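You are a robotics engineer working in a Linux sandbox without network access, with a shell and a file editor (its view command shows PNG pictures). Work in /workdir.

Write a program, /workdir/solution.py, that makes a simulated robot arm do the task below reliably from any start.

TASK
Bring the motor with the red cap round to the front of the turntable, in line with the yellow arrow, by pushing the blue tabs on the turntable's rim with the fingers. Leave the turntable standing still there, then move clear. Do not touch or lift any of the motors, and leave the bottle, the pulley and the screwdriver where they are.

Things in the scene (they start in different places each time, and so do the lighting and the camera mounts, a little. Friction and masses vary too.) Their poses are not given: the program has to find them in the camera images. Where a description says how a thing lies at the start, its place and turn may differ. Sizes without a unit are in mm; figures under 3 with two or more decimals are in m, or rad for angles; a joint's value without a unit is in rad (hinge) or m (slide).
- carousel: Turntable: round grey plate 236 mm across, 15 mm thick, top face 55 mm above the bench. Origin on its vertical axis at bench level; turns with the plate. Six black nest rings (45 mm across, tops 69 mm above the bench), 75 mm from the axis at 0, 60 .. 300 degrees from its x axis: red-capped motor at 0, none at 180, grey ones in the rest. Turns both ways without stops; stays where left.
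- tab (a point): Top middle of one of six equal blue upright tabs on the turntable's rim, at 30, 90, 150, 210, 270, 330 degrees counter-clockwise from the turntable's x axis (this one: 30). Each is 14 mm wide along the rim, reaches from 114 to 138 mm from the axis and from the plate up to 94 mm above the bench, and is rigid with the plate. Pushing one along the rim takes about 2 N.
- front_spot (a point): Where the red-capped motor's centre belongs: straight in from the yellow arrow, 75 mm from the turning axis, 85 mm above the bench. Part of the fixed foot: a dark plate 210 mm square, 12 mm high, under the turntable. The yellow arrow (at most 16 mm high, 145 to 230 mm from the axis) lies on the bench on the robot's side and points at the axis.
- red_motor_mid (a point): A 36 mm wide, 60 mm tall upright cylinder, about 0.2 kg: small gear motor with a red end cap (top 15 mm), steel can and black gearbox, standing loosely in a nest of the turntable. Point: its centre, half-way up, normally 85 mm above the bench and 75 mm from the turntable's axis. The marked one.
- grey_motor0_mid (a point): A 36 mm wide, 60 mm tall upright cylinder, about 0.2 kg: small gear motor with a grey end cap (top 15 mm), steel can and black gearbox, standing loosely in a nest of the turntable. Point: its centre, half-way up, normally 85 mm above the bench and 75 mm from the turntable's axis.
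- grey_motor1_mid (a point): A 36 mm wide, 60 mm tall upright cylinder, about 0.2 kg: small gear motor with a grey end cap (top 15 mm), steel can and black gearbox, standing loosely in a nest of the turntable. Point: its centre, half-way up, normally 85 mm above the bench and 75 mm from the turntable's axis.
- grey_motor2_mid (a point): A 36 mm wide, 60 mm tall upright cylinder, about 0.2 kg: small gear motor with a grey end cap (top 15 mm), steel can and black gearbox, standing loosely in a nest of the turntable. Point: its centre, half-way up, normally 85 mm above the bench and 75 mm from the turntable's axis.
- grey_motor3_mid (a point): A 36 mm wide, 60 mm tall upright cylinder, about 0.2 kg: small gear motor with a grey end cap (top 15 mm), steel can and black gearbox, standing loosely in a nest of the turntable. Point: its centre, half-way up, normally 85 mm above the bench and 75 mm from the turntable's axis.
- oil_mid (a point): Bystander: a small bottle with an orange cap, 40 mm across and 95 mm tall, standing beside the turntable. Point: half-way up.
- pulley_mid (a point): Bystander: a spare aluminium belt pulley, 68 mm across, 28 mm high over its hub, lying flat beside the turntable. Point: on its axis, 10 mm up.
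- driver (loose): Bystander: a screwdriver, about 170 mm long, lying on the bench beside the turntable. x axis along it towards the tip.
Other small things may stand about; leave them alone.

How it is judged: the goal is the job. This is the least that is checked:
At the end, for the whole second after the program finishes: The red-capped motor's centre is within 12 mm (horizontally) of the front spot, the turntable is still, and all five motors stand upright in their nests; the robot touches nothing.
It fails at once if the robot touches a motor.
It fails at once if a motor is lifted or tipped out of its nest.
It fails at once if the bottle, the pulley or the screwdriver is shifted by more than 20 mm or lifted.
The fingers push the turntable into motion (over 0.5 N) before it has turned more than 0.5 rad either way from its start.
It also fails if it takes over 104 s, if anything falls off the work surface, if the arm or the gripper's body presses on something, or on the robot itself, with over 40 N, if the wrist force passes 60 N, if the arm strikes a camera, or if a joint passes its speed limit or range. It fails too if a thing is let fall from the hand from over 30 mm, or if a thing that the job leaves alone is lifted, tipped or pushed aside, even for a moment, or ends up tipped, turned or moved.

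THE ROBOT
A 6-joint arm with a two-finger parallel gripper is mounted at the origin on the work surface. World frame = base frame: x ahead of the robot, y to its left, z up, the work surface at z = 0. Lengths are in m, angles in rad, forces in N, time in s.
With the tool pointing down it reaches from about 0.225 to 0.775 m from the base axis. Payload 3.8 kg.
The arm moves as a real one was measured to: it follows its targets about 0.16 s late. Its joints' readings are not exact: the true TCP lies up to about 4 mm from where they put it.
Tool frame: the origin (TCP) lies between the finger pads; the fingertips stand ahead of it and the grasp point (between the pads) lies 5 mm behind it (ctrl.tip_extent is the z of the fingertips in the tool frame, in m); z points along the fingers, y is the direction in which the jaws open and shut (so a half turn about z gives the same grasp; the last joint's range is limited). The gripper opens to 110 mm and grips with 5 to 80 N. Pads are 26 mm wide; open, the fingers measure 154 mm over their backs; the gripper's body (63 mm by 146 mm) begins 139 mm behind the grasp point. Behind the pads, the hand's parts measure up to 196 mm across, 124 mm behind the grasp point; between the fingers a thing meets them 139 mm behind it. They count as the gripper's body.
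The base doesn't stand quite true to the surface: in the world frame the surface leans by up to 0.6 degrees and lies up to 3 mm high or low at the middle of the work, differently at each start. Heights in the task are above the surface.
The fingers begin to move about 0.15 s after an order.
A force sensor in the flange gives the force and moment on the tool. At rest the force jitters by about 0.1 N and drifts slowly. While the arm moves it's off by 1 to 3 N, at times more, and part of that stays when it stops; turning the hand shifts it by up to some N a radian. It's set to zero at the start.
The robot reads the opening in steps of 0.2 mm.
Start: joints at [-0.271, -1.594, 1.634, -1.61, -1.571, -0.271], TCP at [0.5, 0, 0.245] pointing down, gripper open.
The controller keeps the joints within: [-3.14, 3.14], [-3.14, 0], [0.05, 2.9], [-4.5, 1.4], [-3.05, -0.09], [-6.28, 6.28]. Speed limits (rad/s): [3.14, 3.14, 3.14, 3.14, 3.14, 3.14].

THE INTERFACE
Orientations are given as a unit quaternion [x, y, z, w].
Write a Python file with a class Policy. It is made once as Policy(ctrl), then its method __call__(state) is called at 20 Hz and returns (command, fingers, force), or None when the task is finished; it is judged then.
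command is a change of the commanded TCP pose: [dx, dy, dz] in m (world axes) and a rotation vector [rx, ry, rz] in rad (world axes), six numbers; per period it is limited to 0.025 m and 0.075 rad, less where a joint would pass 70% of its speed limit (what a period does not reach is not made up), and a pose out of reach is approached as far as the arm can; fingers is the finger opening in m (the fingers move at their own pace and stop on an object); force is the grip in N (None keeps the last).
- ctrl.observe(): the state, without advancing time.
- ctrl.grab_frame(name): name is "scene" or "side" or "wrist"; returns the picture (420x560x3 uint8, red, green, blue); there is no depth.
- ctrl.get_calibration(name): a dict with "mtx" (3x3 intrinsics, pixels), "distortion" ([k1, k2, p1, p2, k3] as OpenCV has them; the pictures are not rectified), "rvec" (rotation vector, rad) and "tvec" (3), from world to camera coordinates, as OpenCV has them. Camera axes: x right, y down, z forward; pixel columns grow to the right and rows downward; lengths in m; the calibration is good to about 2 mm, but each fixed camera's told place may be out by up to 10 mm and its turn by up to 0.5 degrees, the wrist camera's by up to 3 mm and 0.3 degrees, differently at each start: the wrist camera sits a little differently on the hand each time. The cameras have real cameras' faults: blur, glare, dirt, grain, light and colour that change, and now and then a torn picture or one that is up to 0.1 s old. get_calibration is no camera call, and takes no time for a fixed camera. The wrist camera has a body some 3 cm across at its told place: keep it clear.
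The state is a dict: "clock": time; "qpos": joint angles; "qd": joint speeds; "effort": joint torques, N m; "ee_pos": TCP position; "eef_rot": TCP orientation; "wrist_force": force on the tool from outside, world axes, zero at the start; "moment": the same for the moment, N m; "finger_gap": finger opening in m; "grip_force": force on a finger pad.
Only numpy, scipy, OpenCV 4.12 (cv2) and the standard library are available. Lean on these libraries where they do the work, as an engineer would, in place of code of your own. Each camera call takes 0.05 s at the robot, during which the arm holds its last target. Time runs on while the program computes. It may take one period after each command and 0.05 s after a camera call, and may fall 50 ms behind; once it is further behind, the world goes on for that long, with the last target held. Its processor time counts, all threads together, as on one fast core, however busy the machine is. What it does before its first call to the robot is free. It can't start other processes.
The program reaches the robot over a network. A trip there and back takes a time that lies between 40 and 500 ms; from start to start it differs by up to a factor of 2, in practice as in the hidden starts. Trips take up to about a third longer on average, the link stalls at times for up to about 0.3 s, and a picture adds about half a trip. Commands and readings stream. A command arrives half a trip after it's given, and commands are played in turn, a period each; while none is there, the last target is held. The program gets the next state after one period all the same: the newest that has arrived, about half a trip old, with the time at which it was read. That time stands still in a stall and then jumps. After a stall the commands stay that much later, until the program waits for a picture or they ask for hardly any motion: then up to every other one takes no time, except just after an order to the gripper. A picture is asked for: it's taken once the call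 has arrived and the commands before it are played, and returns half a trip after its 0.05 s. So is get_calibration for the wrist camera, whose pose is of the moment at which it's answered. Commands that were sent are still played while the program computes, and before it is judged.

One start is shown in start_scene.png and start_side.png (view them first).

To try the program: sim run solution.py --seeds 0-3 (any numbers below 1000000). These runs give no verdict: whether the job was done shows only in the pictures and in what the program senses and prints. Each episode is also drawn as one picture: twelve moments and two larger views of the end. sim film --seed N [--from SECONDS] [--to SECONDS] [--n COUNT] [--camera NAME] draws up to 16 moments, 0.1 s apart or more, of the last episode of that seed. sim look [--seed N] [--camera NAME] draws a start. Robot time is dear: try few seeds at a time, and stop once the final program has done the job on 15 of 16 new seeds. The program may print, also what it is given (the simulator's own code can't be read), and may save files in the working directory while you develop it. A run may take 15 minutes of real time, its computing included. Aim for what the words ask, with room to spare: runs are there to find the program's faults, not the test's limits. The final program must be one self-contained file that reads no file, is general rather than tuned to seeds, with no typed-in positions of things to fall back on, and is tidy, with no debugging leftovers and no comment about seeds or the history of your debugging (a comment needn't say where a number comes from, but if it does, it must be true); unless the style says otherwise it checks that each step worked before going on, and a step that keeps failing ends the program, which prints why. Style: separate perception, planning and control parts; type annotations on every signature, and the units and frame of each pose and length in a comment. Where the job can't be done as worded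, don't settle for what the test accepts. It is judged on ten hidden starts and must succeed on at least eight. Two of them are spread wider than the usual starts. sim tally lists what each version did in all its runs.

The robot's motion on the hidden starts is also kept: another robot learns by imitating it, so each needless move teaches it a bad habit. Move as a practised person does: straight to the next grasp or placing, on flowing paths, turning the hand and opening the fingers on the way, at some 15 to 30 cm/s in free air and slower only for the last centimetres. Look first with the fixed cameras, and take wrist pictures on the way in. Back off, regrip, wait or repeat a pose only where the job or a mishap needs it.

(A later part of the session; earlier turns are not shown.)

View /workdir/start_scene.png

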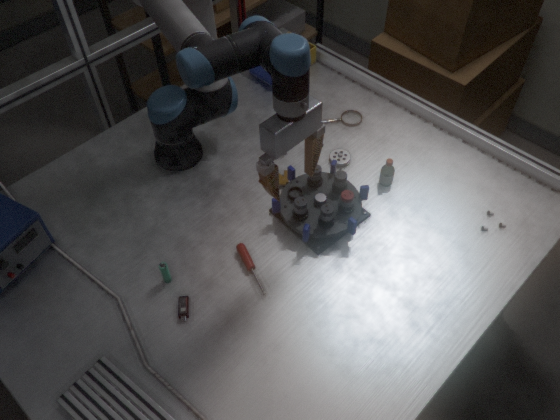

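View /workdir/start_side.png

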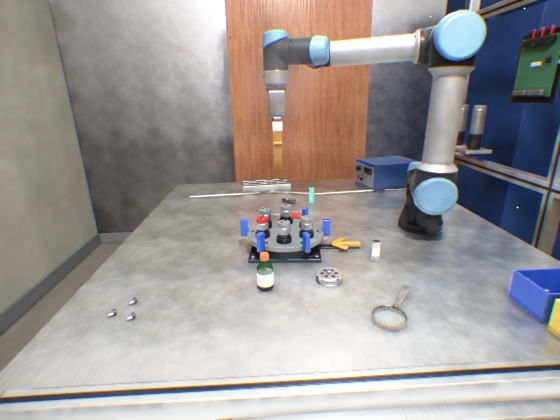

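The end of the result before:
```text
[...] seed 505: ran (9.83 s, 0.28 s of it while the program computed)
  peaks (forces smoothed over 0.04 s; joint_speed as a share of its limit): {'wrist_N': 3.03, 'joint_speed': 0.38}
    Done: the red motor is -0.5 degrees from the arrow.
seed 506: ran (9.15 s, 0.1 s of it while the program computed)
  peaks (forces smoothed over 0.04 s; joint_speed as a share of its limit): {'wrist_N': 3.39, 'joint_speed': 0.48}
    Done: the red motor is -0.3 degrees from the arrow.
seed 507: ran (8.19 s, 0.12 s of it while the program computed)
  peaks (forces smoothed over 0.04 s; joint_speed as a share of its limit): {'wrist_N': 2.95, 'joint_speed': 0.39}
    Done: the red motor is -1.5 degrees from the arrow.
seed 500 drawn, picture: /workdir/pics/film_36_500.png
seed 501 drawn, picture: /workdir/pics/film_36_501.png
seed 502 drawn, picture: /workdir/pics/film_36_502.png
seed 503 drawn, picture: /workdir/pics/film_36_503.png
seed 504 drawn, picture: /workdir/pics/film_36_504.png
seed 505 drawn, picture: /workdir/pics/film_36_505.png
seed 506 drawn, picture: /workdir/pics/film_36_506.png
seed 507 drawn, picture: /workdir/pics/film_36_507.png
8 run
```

```bash
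cd /workdir; sim run solution.py --seeds 508-515 | grep -v -e printed -e drawn
python3 -c "
import cv2,numpy as np,glob
F=[cv2.imread(glob.glob('pics/film_*_%d.png'%s)[0]) for s in range(500,516)]
g=lambda im:np.vstack([np.hstack(im[i:i+4]) for i in range(0,16,4)])
cv2.imwrite('m.png',g([cv2.resize(f[675:,:600],(480,360)) for f in F]))
cv2.imwrite('m2.png',g([cv2.resize(f[800:1025,740:1040],(480,360),interpolation=cv2.INTER_CUBIC) for f in F]))
cv2.imwrite('m3.png',g([cv2.resize(cv2.absdiff(f[20:225,60:260],f[470:675,960:1160])*2,(480,480)) for f in F]))
"; sim tally
```

View /workdir/m.png

View /workdir/m2.png

View /workdir/m3.png

```text
seed 508: ran (10.42 s, 0.25 s of it while the program computed)
  peaks (forces smoothed over 0.04 s; joint_speed as a share of its limit): {'wrist_N': 2.67, 'joint_speed': 0.49}
    Done: the red motor is -1.6 degrees from the arrow.
seed 509: ran (7.96 s, 0.1 s of it while the program computed)
  peaks (forces smoothed over 0.04 s; joint_speed as a share of its limit): {'wrist_N': 3.84, 'joint_speed': 0.37}
    Done: the red motor is +0.3 degrees from the arrow.
seed 510: ran (7.96 s, 0.15 s of it while the program computed)
  peaks (forces smoothed over 0.04 s; joint_speed as a share of its limit): {'wrist_N': 3.52, 'joint_speed': 0.35}
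    Done: the red motor is +0.0 degrees from the arrow.
seed 511: ran (7.13 s)
  peaks (forces smoothed over 0.04 s; joint_speed as a share of its limit): {'wrist_N': 3.35, 'joint_speed': 0.38}
    Done: the red motor is +0.1 degrees from the arrow.
seed 512: ran (10.53 s, 0.17 s of it while the program computed)
  peaks (forces smoothed over 0.04 s; joint_speed as a share of its limit): {'wrist_N': 3.56, 'joint_speed': 0.48}
    Done: the red motor is -1.4 degrees from the arrow.
seed 513: ran (10.67 s, 0.11 s of it while the program computed)
  peaks (forces smoothed over 0.04 s; joint_speed as a share of its limit): {'wrist_N': 2.93, 'joint_speed': 0.51}
    Done: the red motor is +0.4 degrees from the arrow.
seed 514: ran (8.02 s, 0.07 s of it while the program computed)
  peaks (forces smoothed over 0.04 s; joint_speed as a share of its limit): {'wrist_N': 3.11, 'joint_speed': 0.38}
    Done: the red motor is +0.9 degrees from the arrow.
seed 515: ran (9.3 s, 0.24 s of it while the program computed)
  peaks (forces smoothed over 0.04 s; joint_speed as a share of its limit): {'wrist_N': 3.69, 'joint_speed': 0.4}
    Done: the red motor is +0.8 degrees from the arrow.
8 run
version 1, probe.py: 1 runs, on seeds 0; peak wrist force 1 N, highest fall 0 mm, largest shift of a thing to be left alone 0 mm
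version 2, probe.py: 14 runs, on seeds 1-14; peak wrist force 0 N, highest fall 0 mm, largest shift of a thing to be left alone 0 mm
version 3, dbg.py: 2 runs, on seeds 0-1; peak wrist force 4 N, highest fall 0 mm, largest shift of a thing to be left alone 0 mm
version 4, dbg.py: 6 runs, on seeds 1-6; peak wrist force 7 N, highest fall 0 mm, largest shift of a thing to be left alone 0 mm
version 5, dbg.py: 4 runs, on seeds 7-10; peak wrist force 4 N, highest fall 0 mm, largest shift of a thing to be left alone 0 mm
version 6, mishap.py: 1 runs, on seeds 6; peak wrist force 6 N, highest fall 0 mm, largest shift of a thing to be left alone 0 mm
version 7, solution.py as it stands: 16 runs, on seeds 500-515; peak wrist force 4 N, highest fall 0 mm, largest shift of a thing to be left alone 0 mm
```

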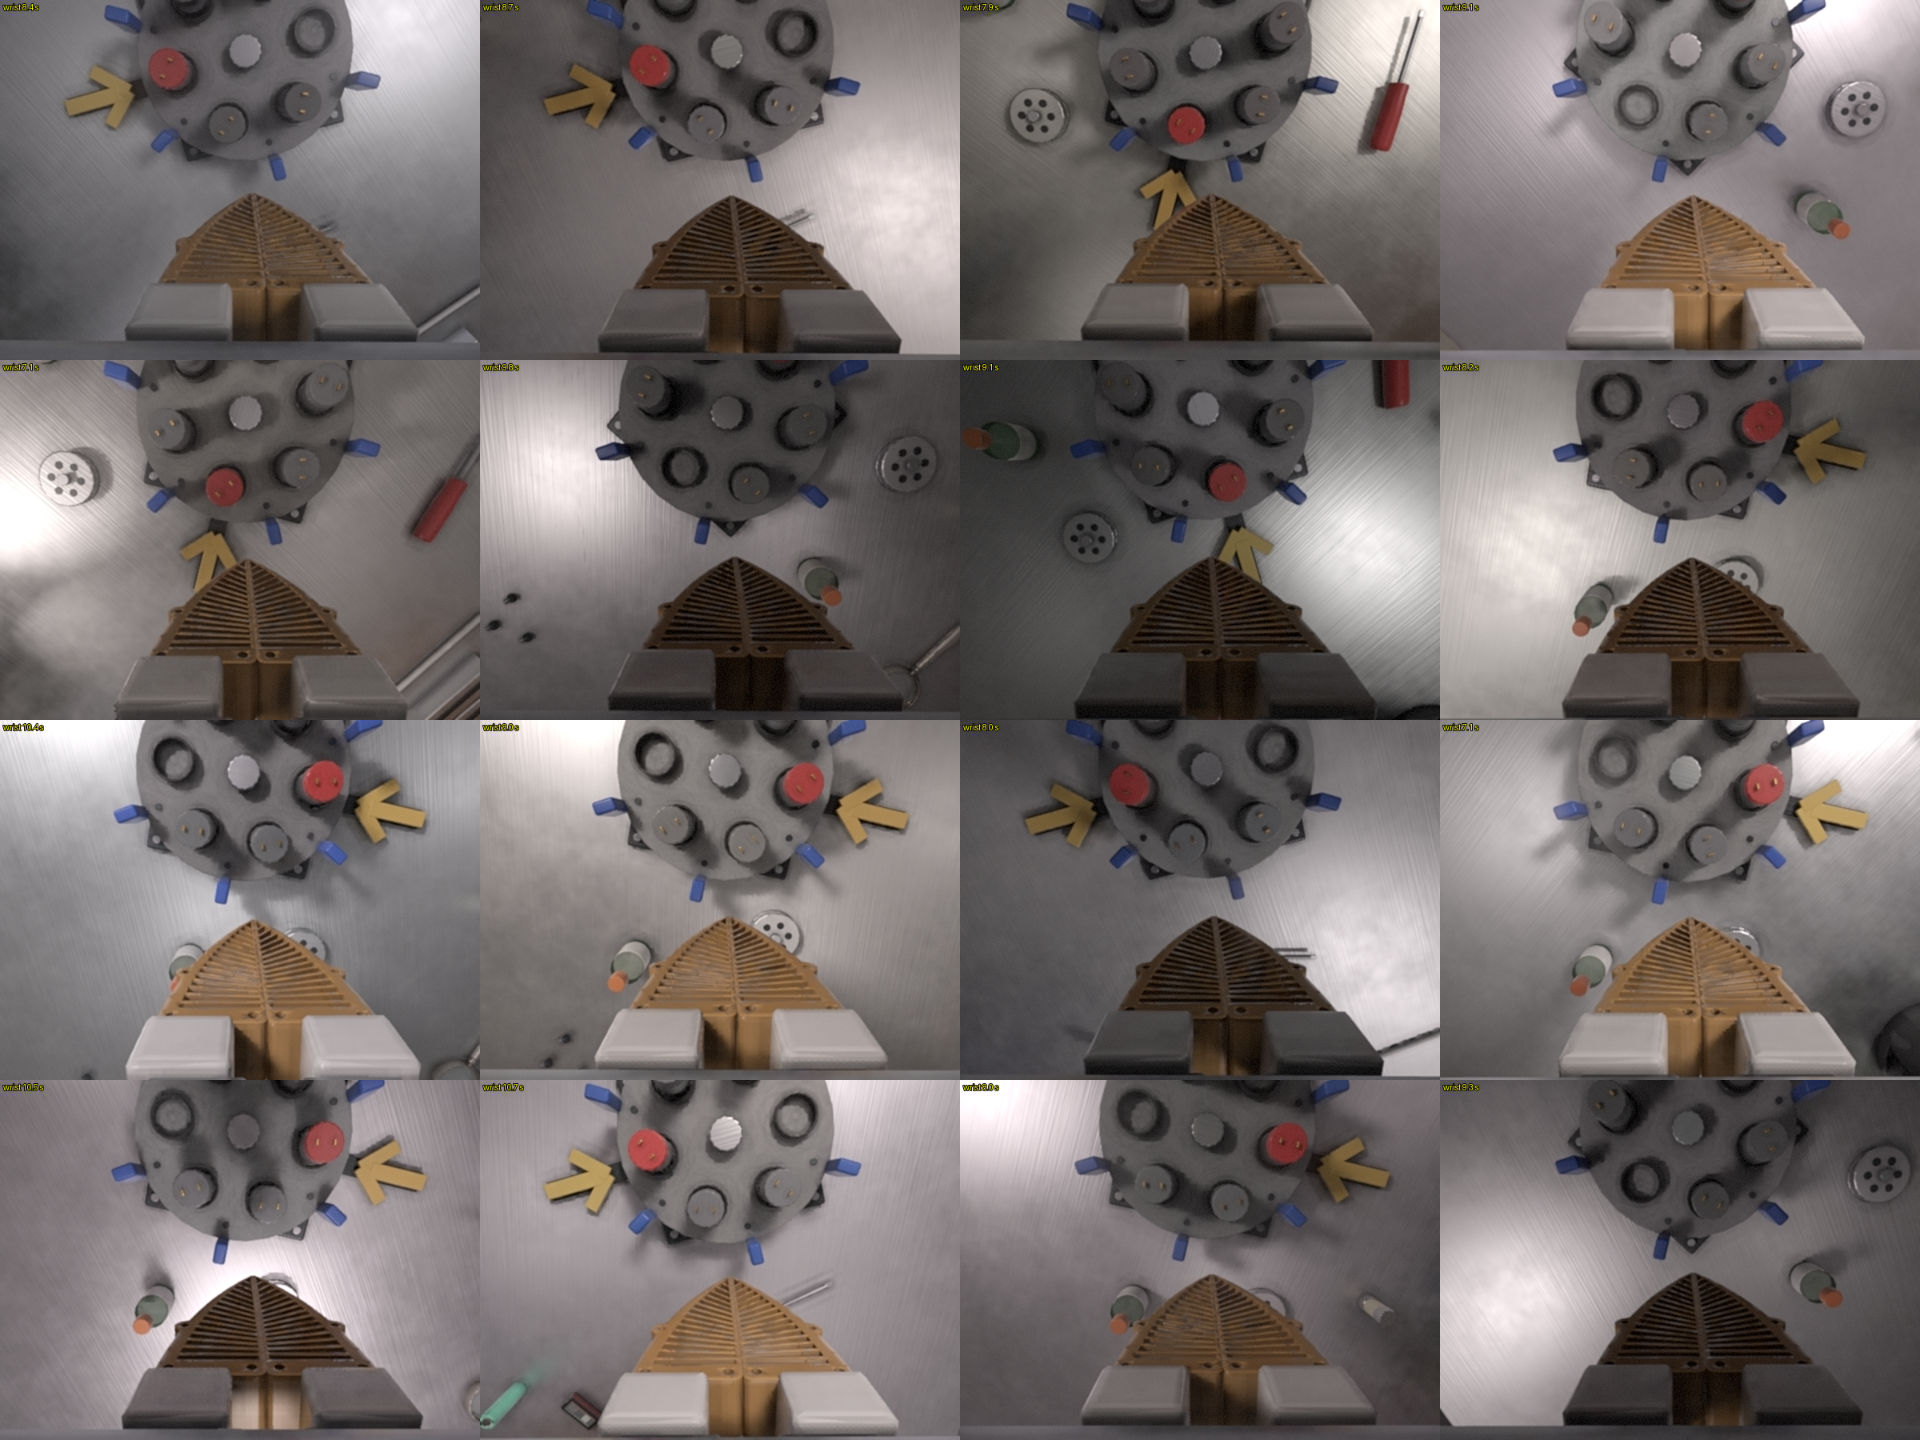

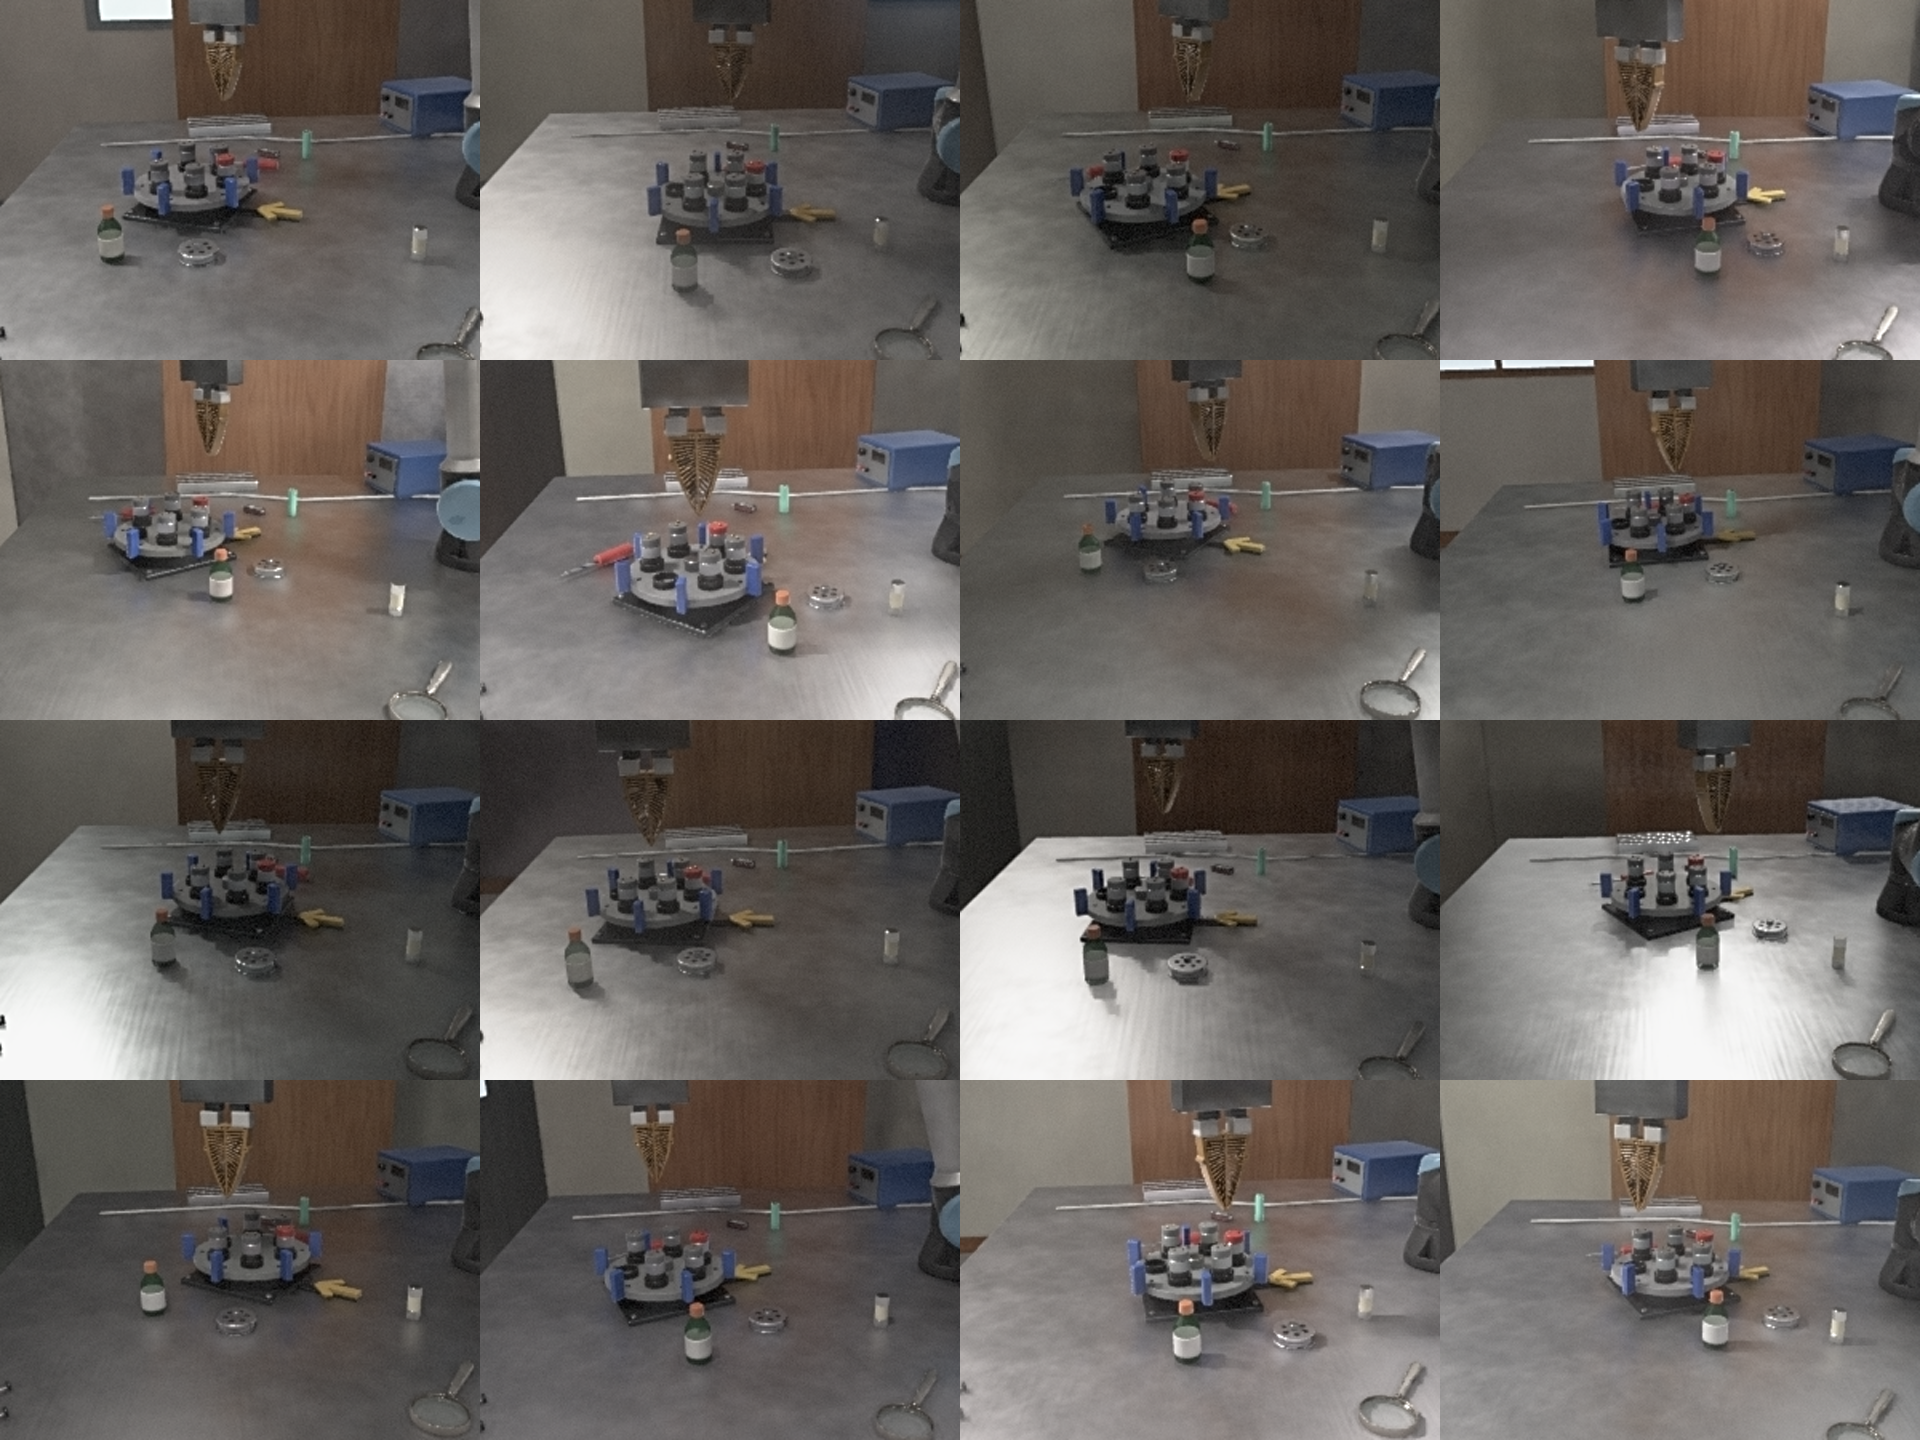

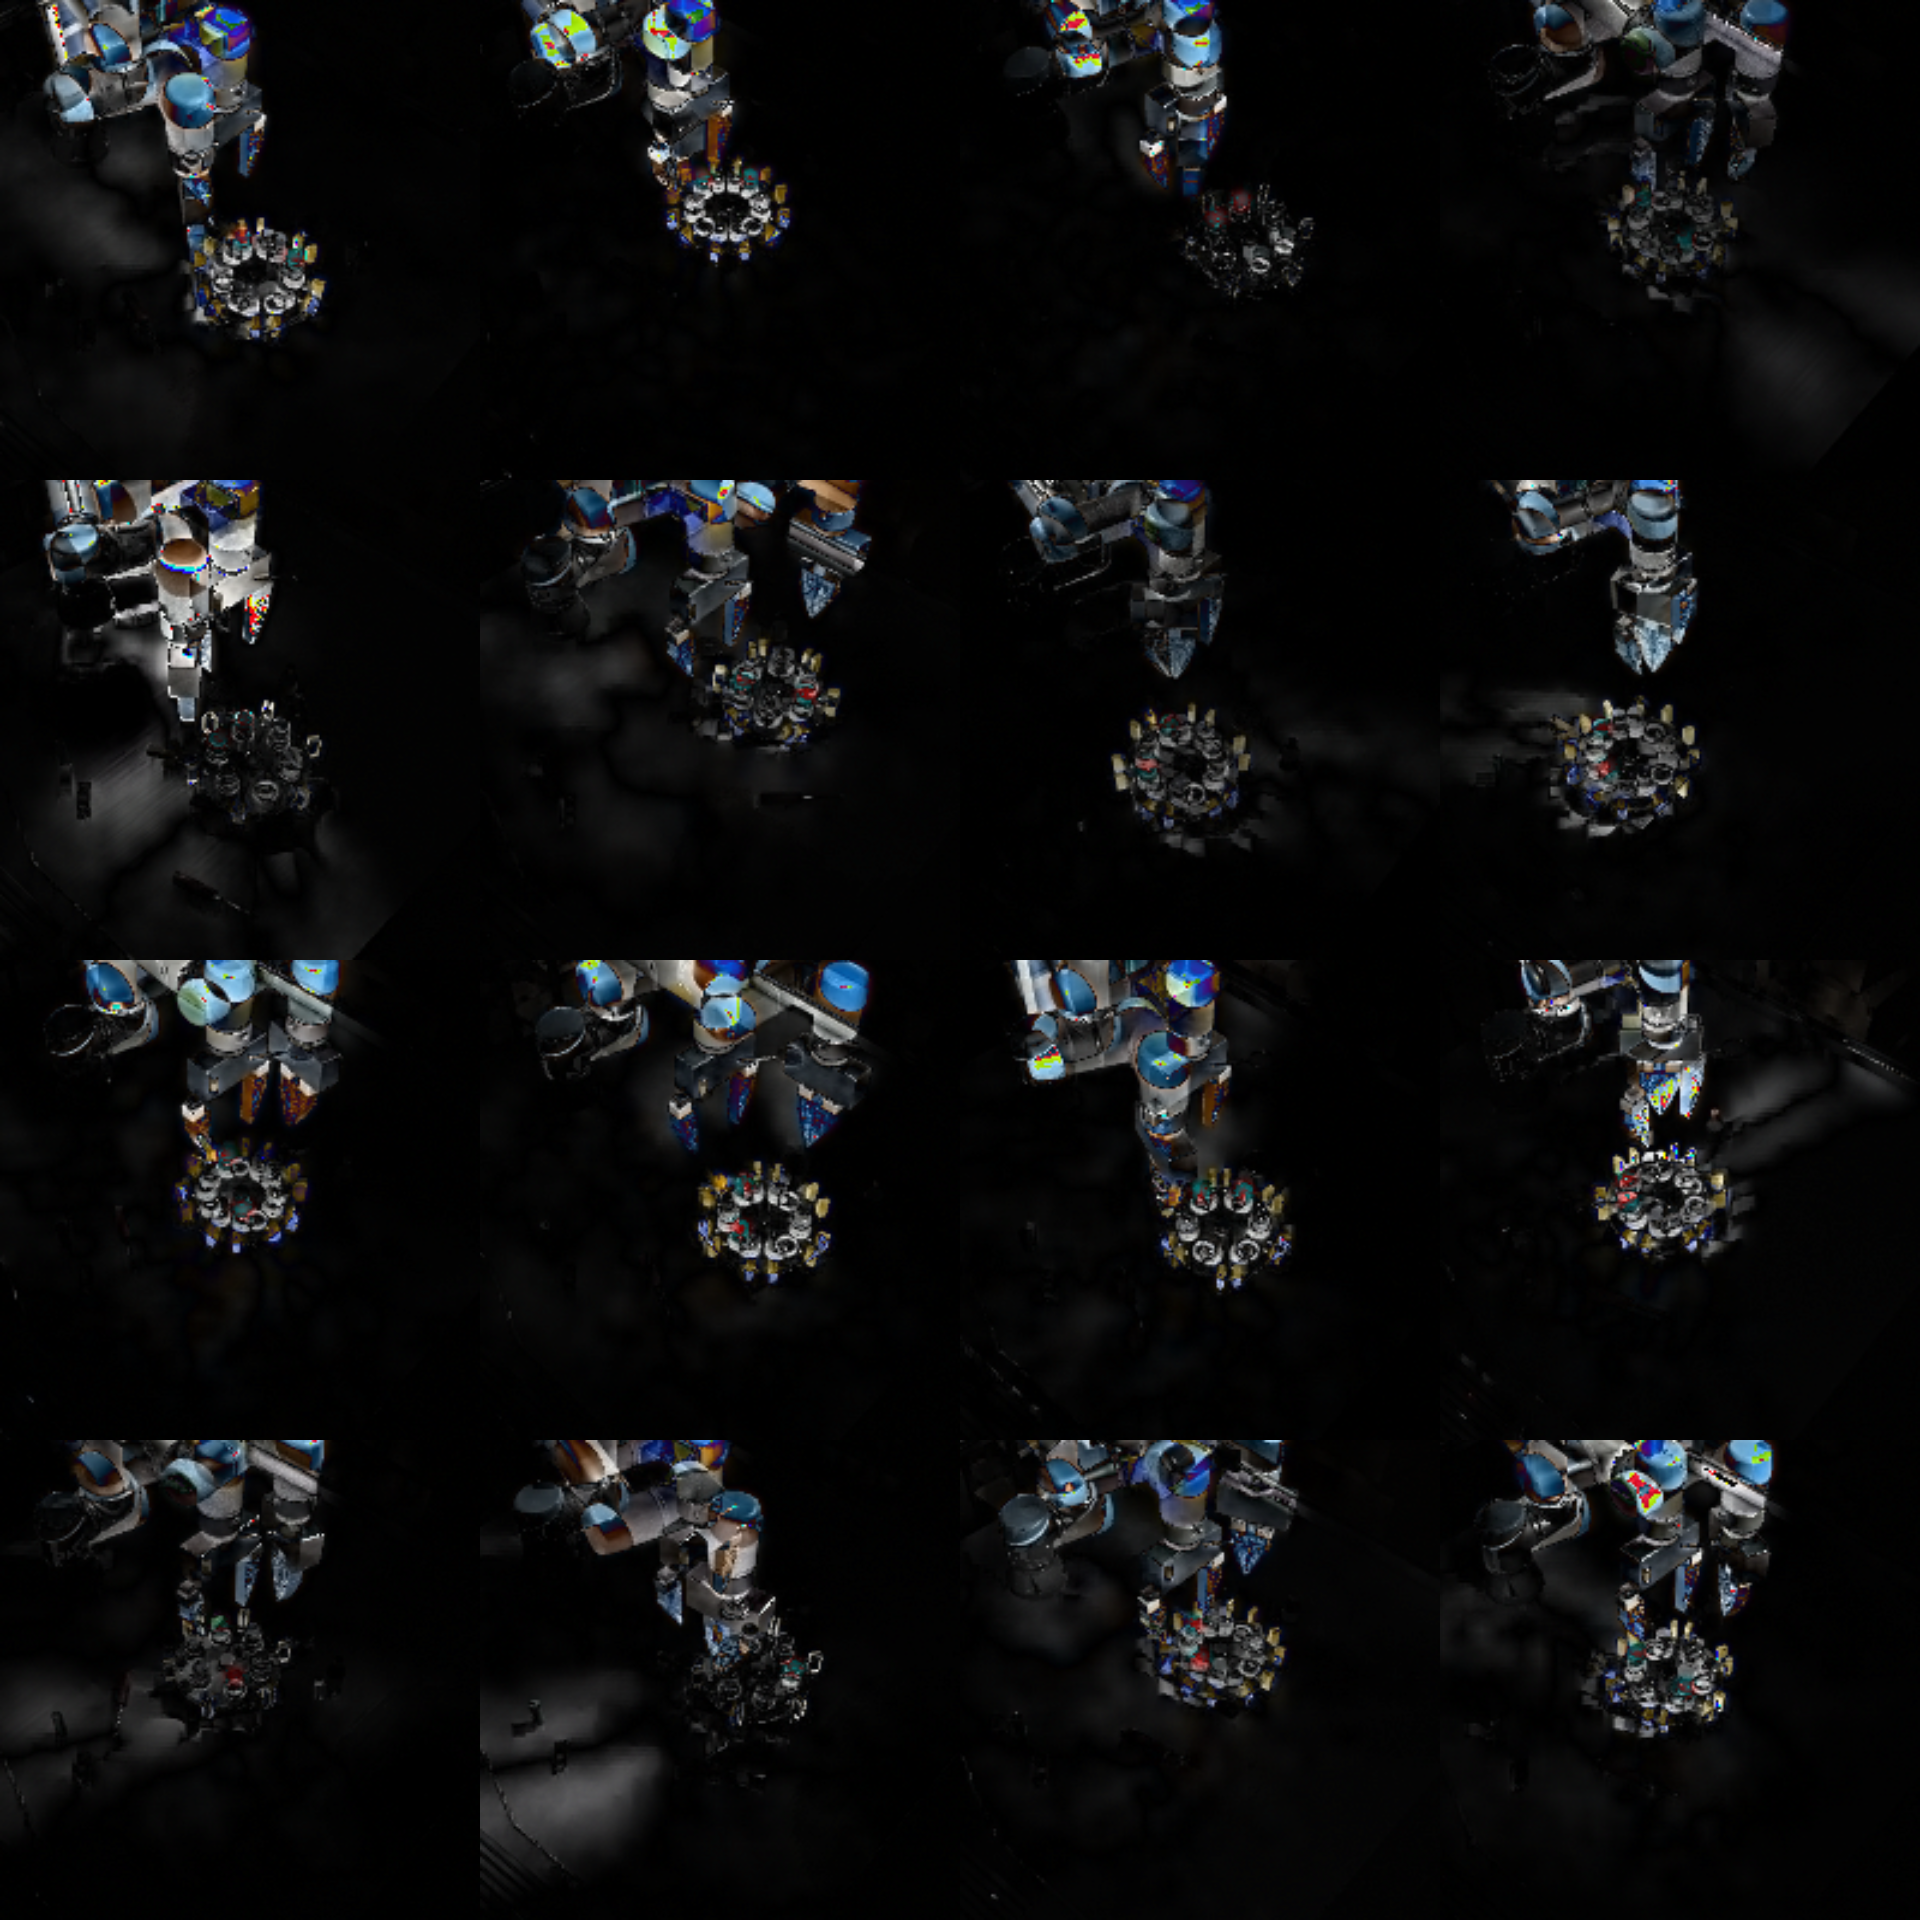

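```bash
cd /workdir; sim film --seed 505 --from 8.5 --to 9.8 --n 2 --camera scene; python3 -c "
import cv2,glob,os
f=max(glob.glob('pics/part_*505*'),key=os.path.getmtime); im=cv2.imread(f); print(im.shape); cv2.imwrite('pics/end505.png',cv2.resize(im,None,fx=1800/im.shape[1],fy=1800/im.shape[1],interpolation=cv2.INTER_CUBIC))"
rm -rf t?.py col.py probe.py dbg*.py mishap.py head.py perc.py plan.py m*.png scene.png side.png wrist.png data __pycache__; ls; sim tally | tail -1
```

View /workdir/pics/end505.png

```text
picture: /workdir/pics/part_1_505.png
(450, 1200, 3)
pics
solution.py
start_scene.png
start_side.png
version 7, solution.py as it stands: 16 runs, on seeds 500-515; peak wrist force 4 N, highest fall 0 mm, largest shift of a thing to be left alone 0 mm
```

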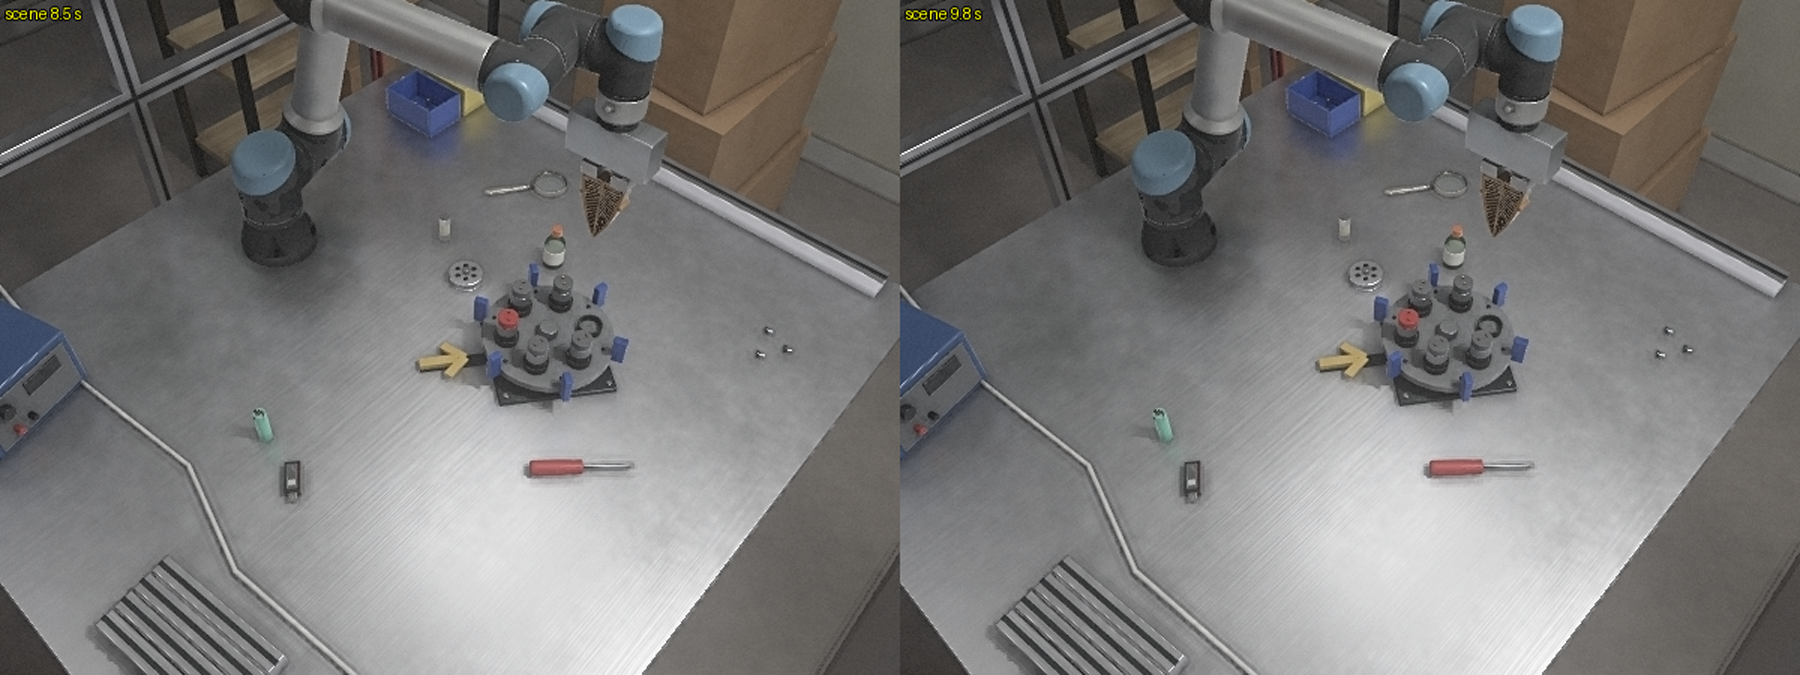

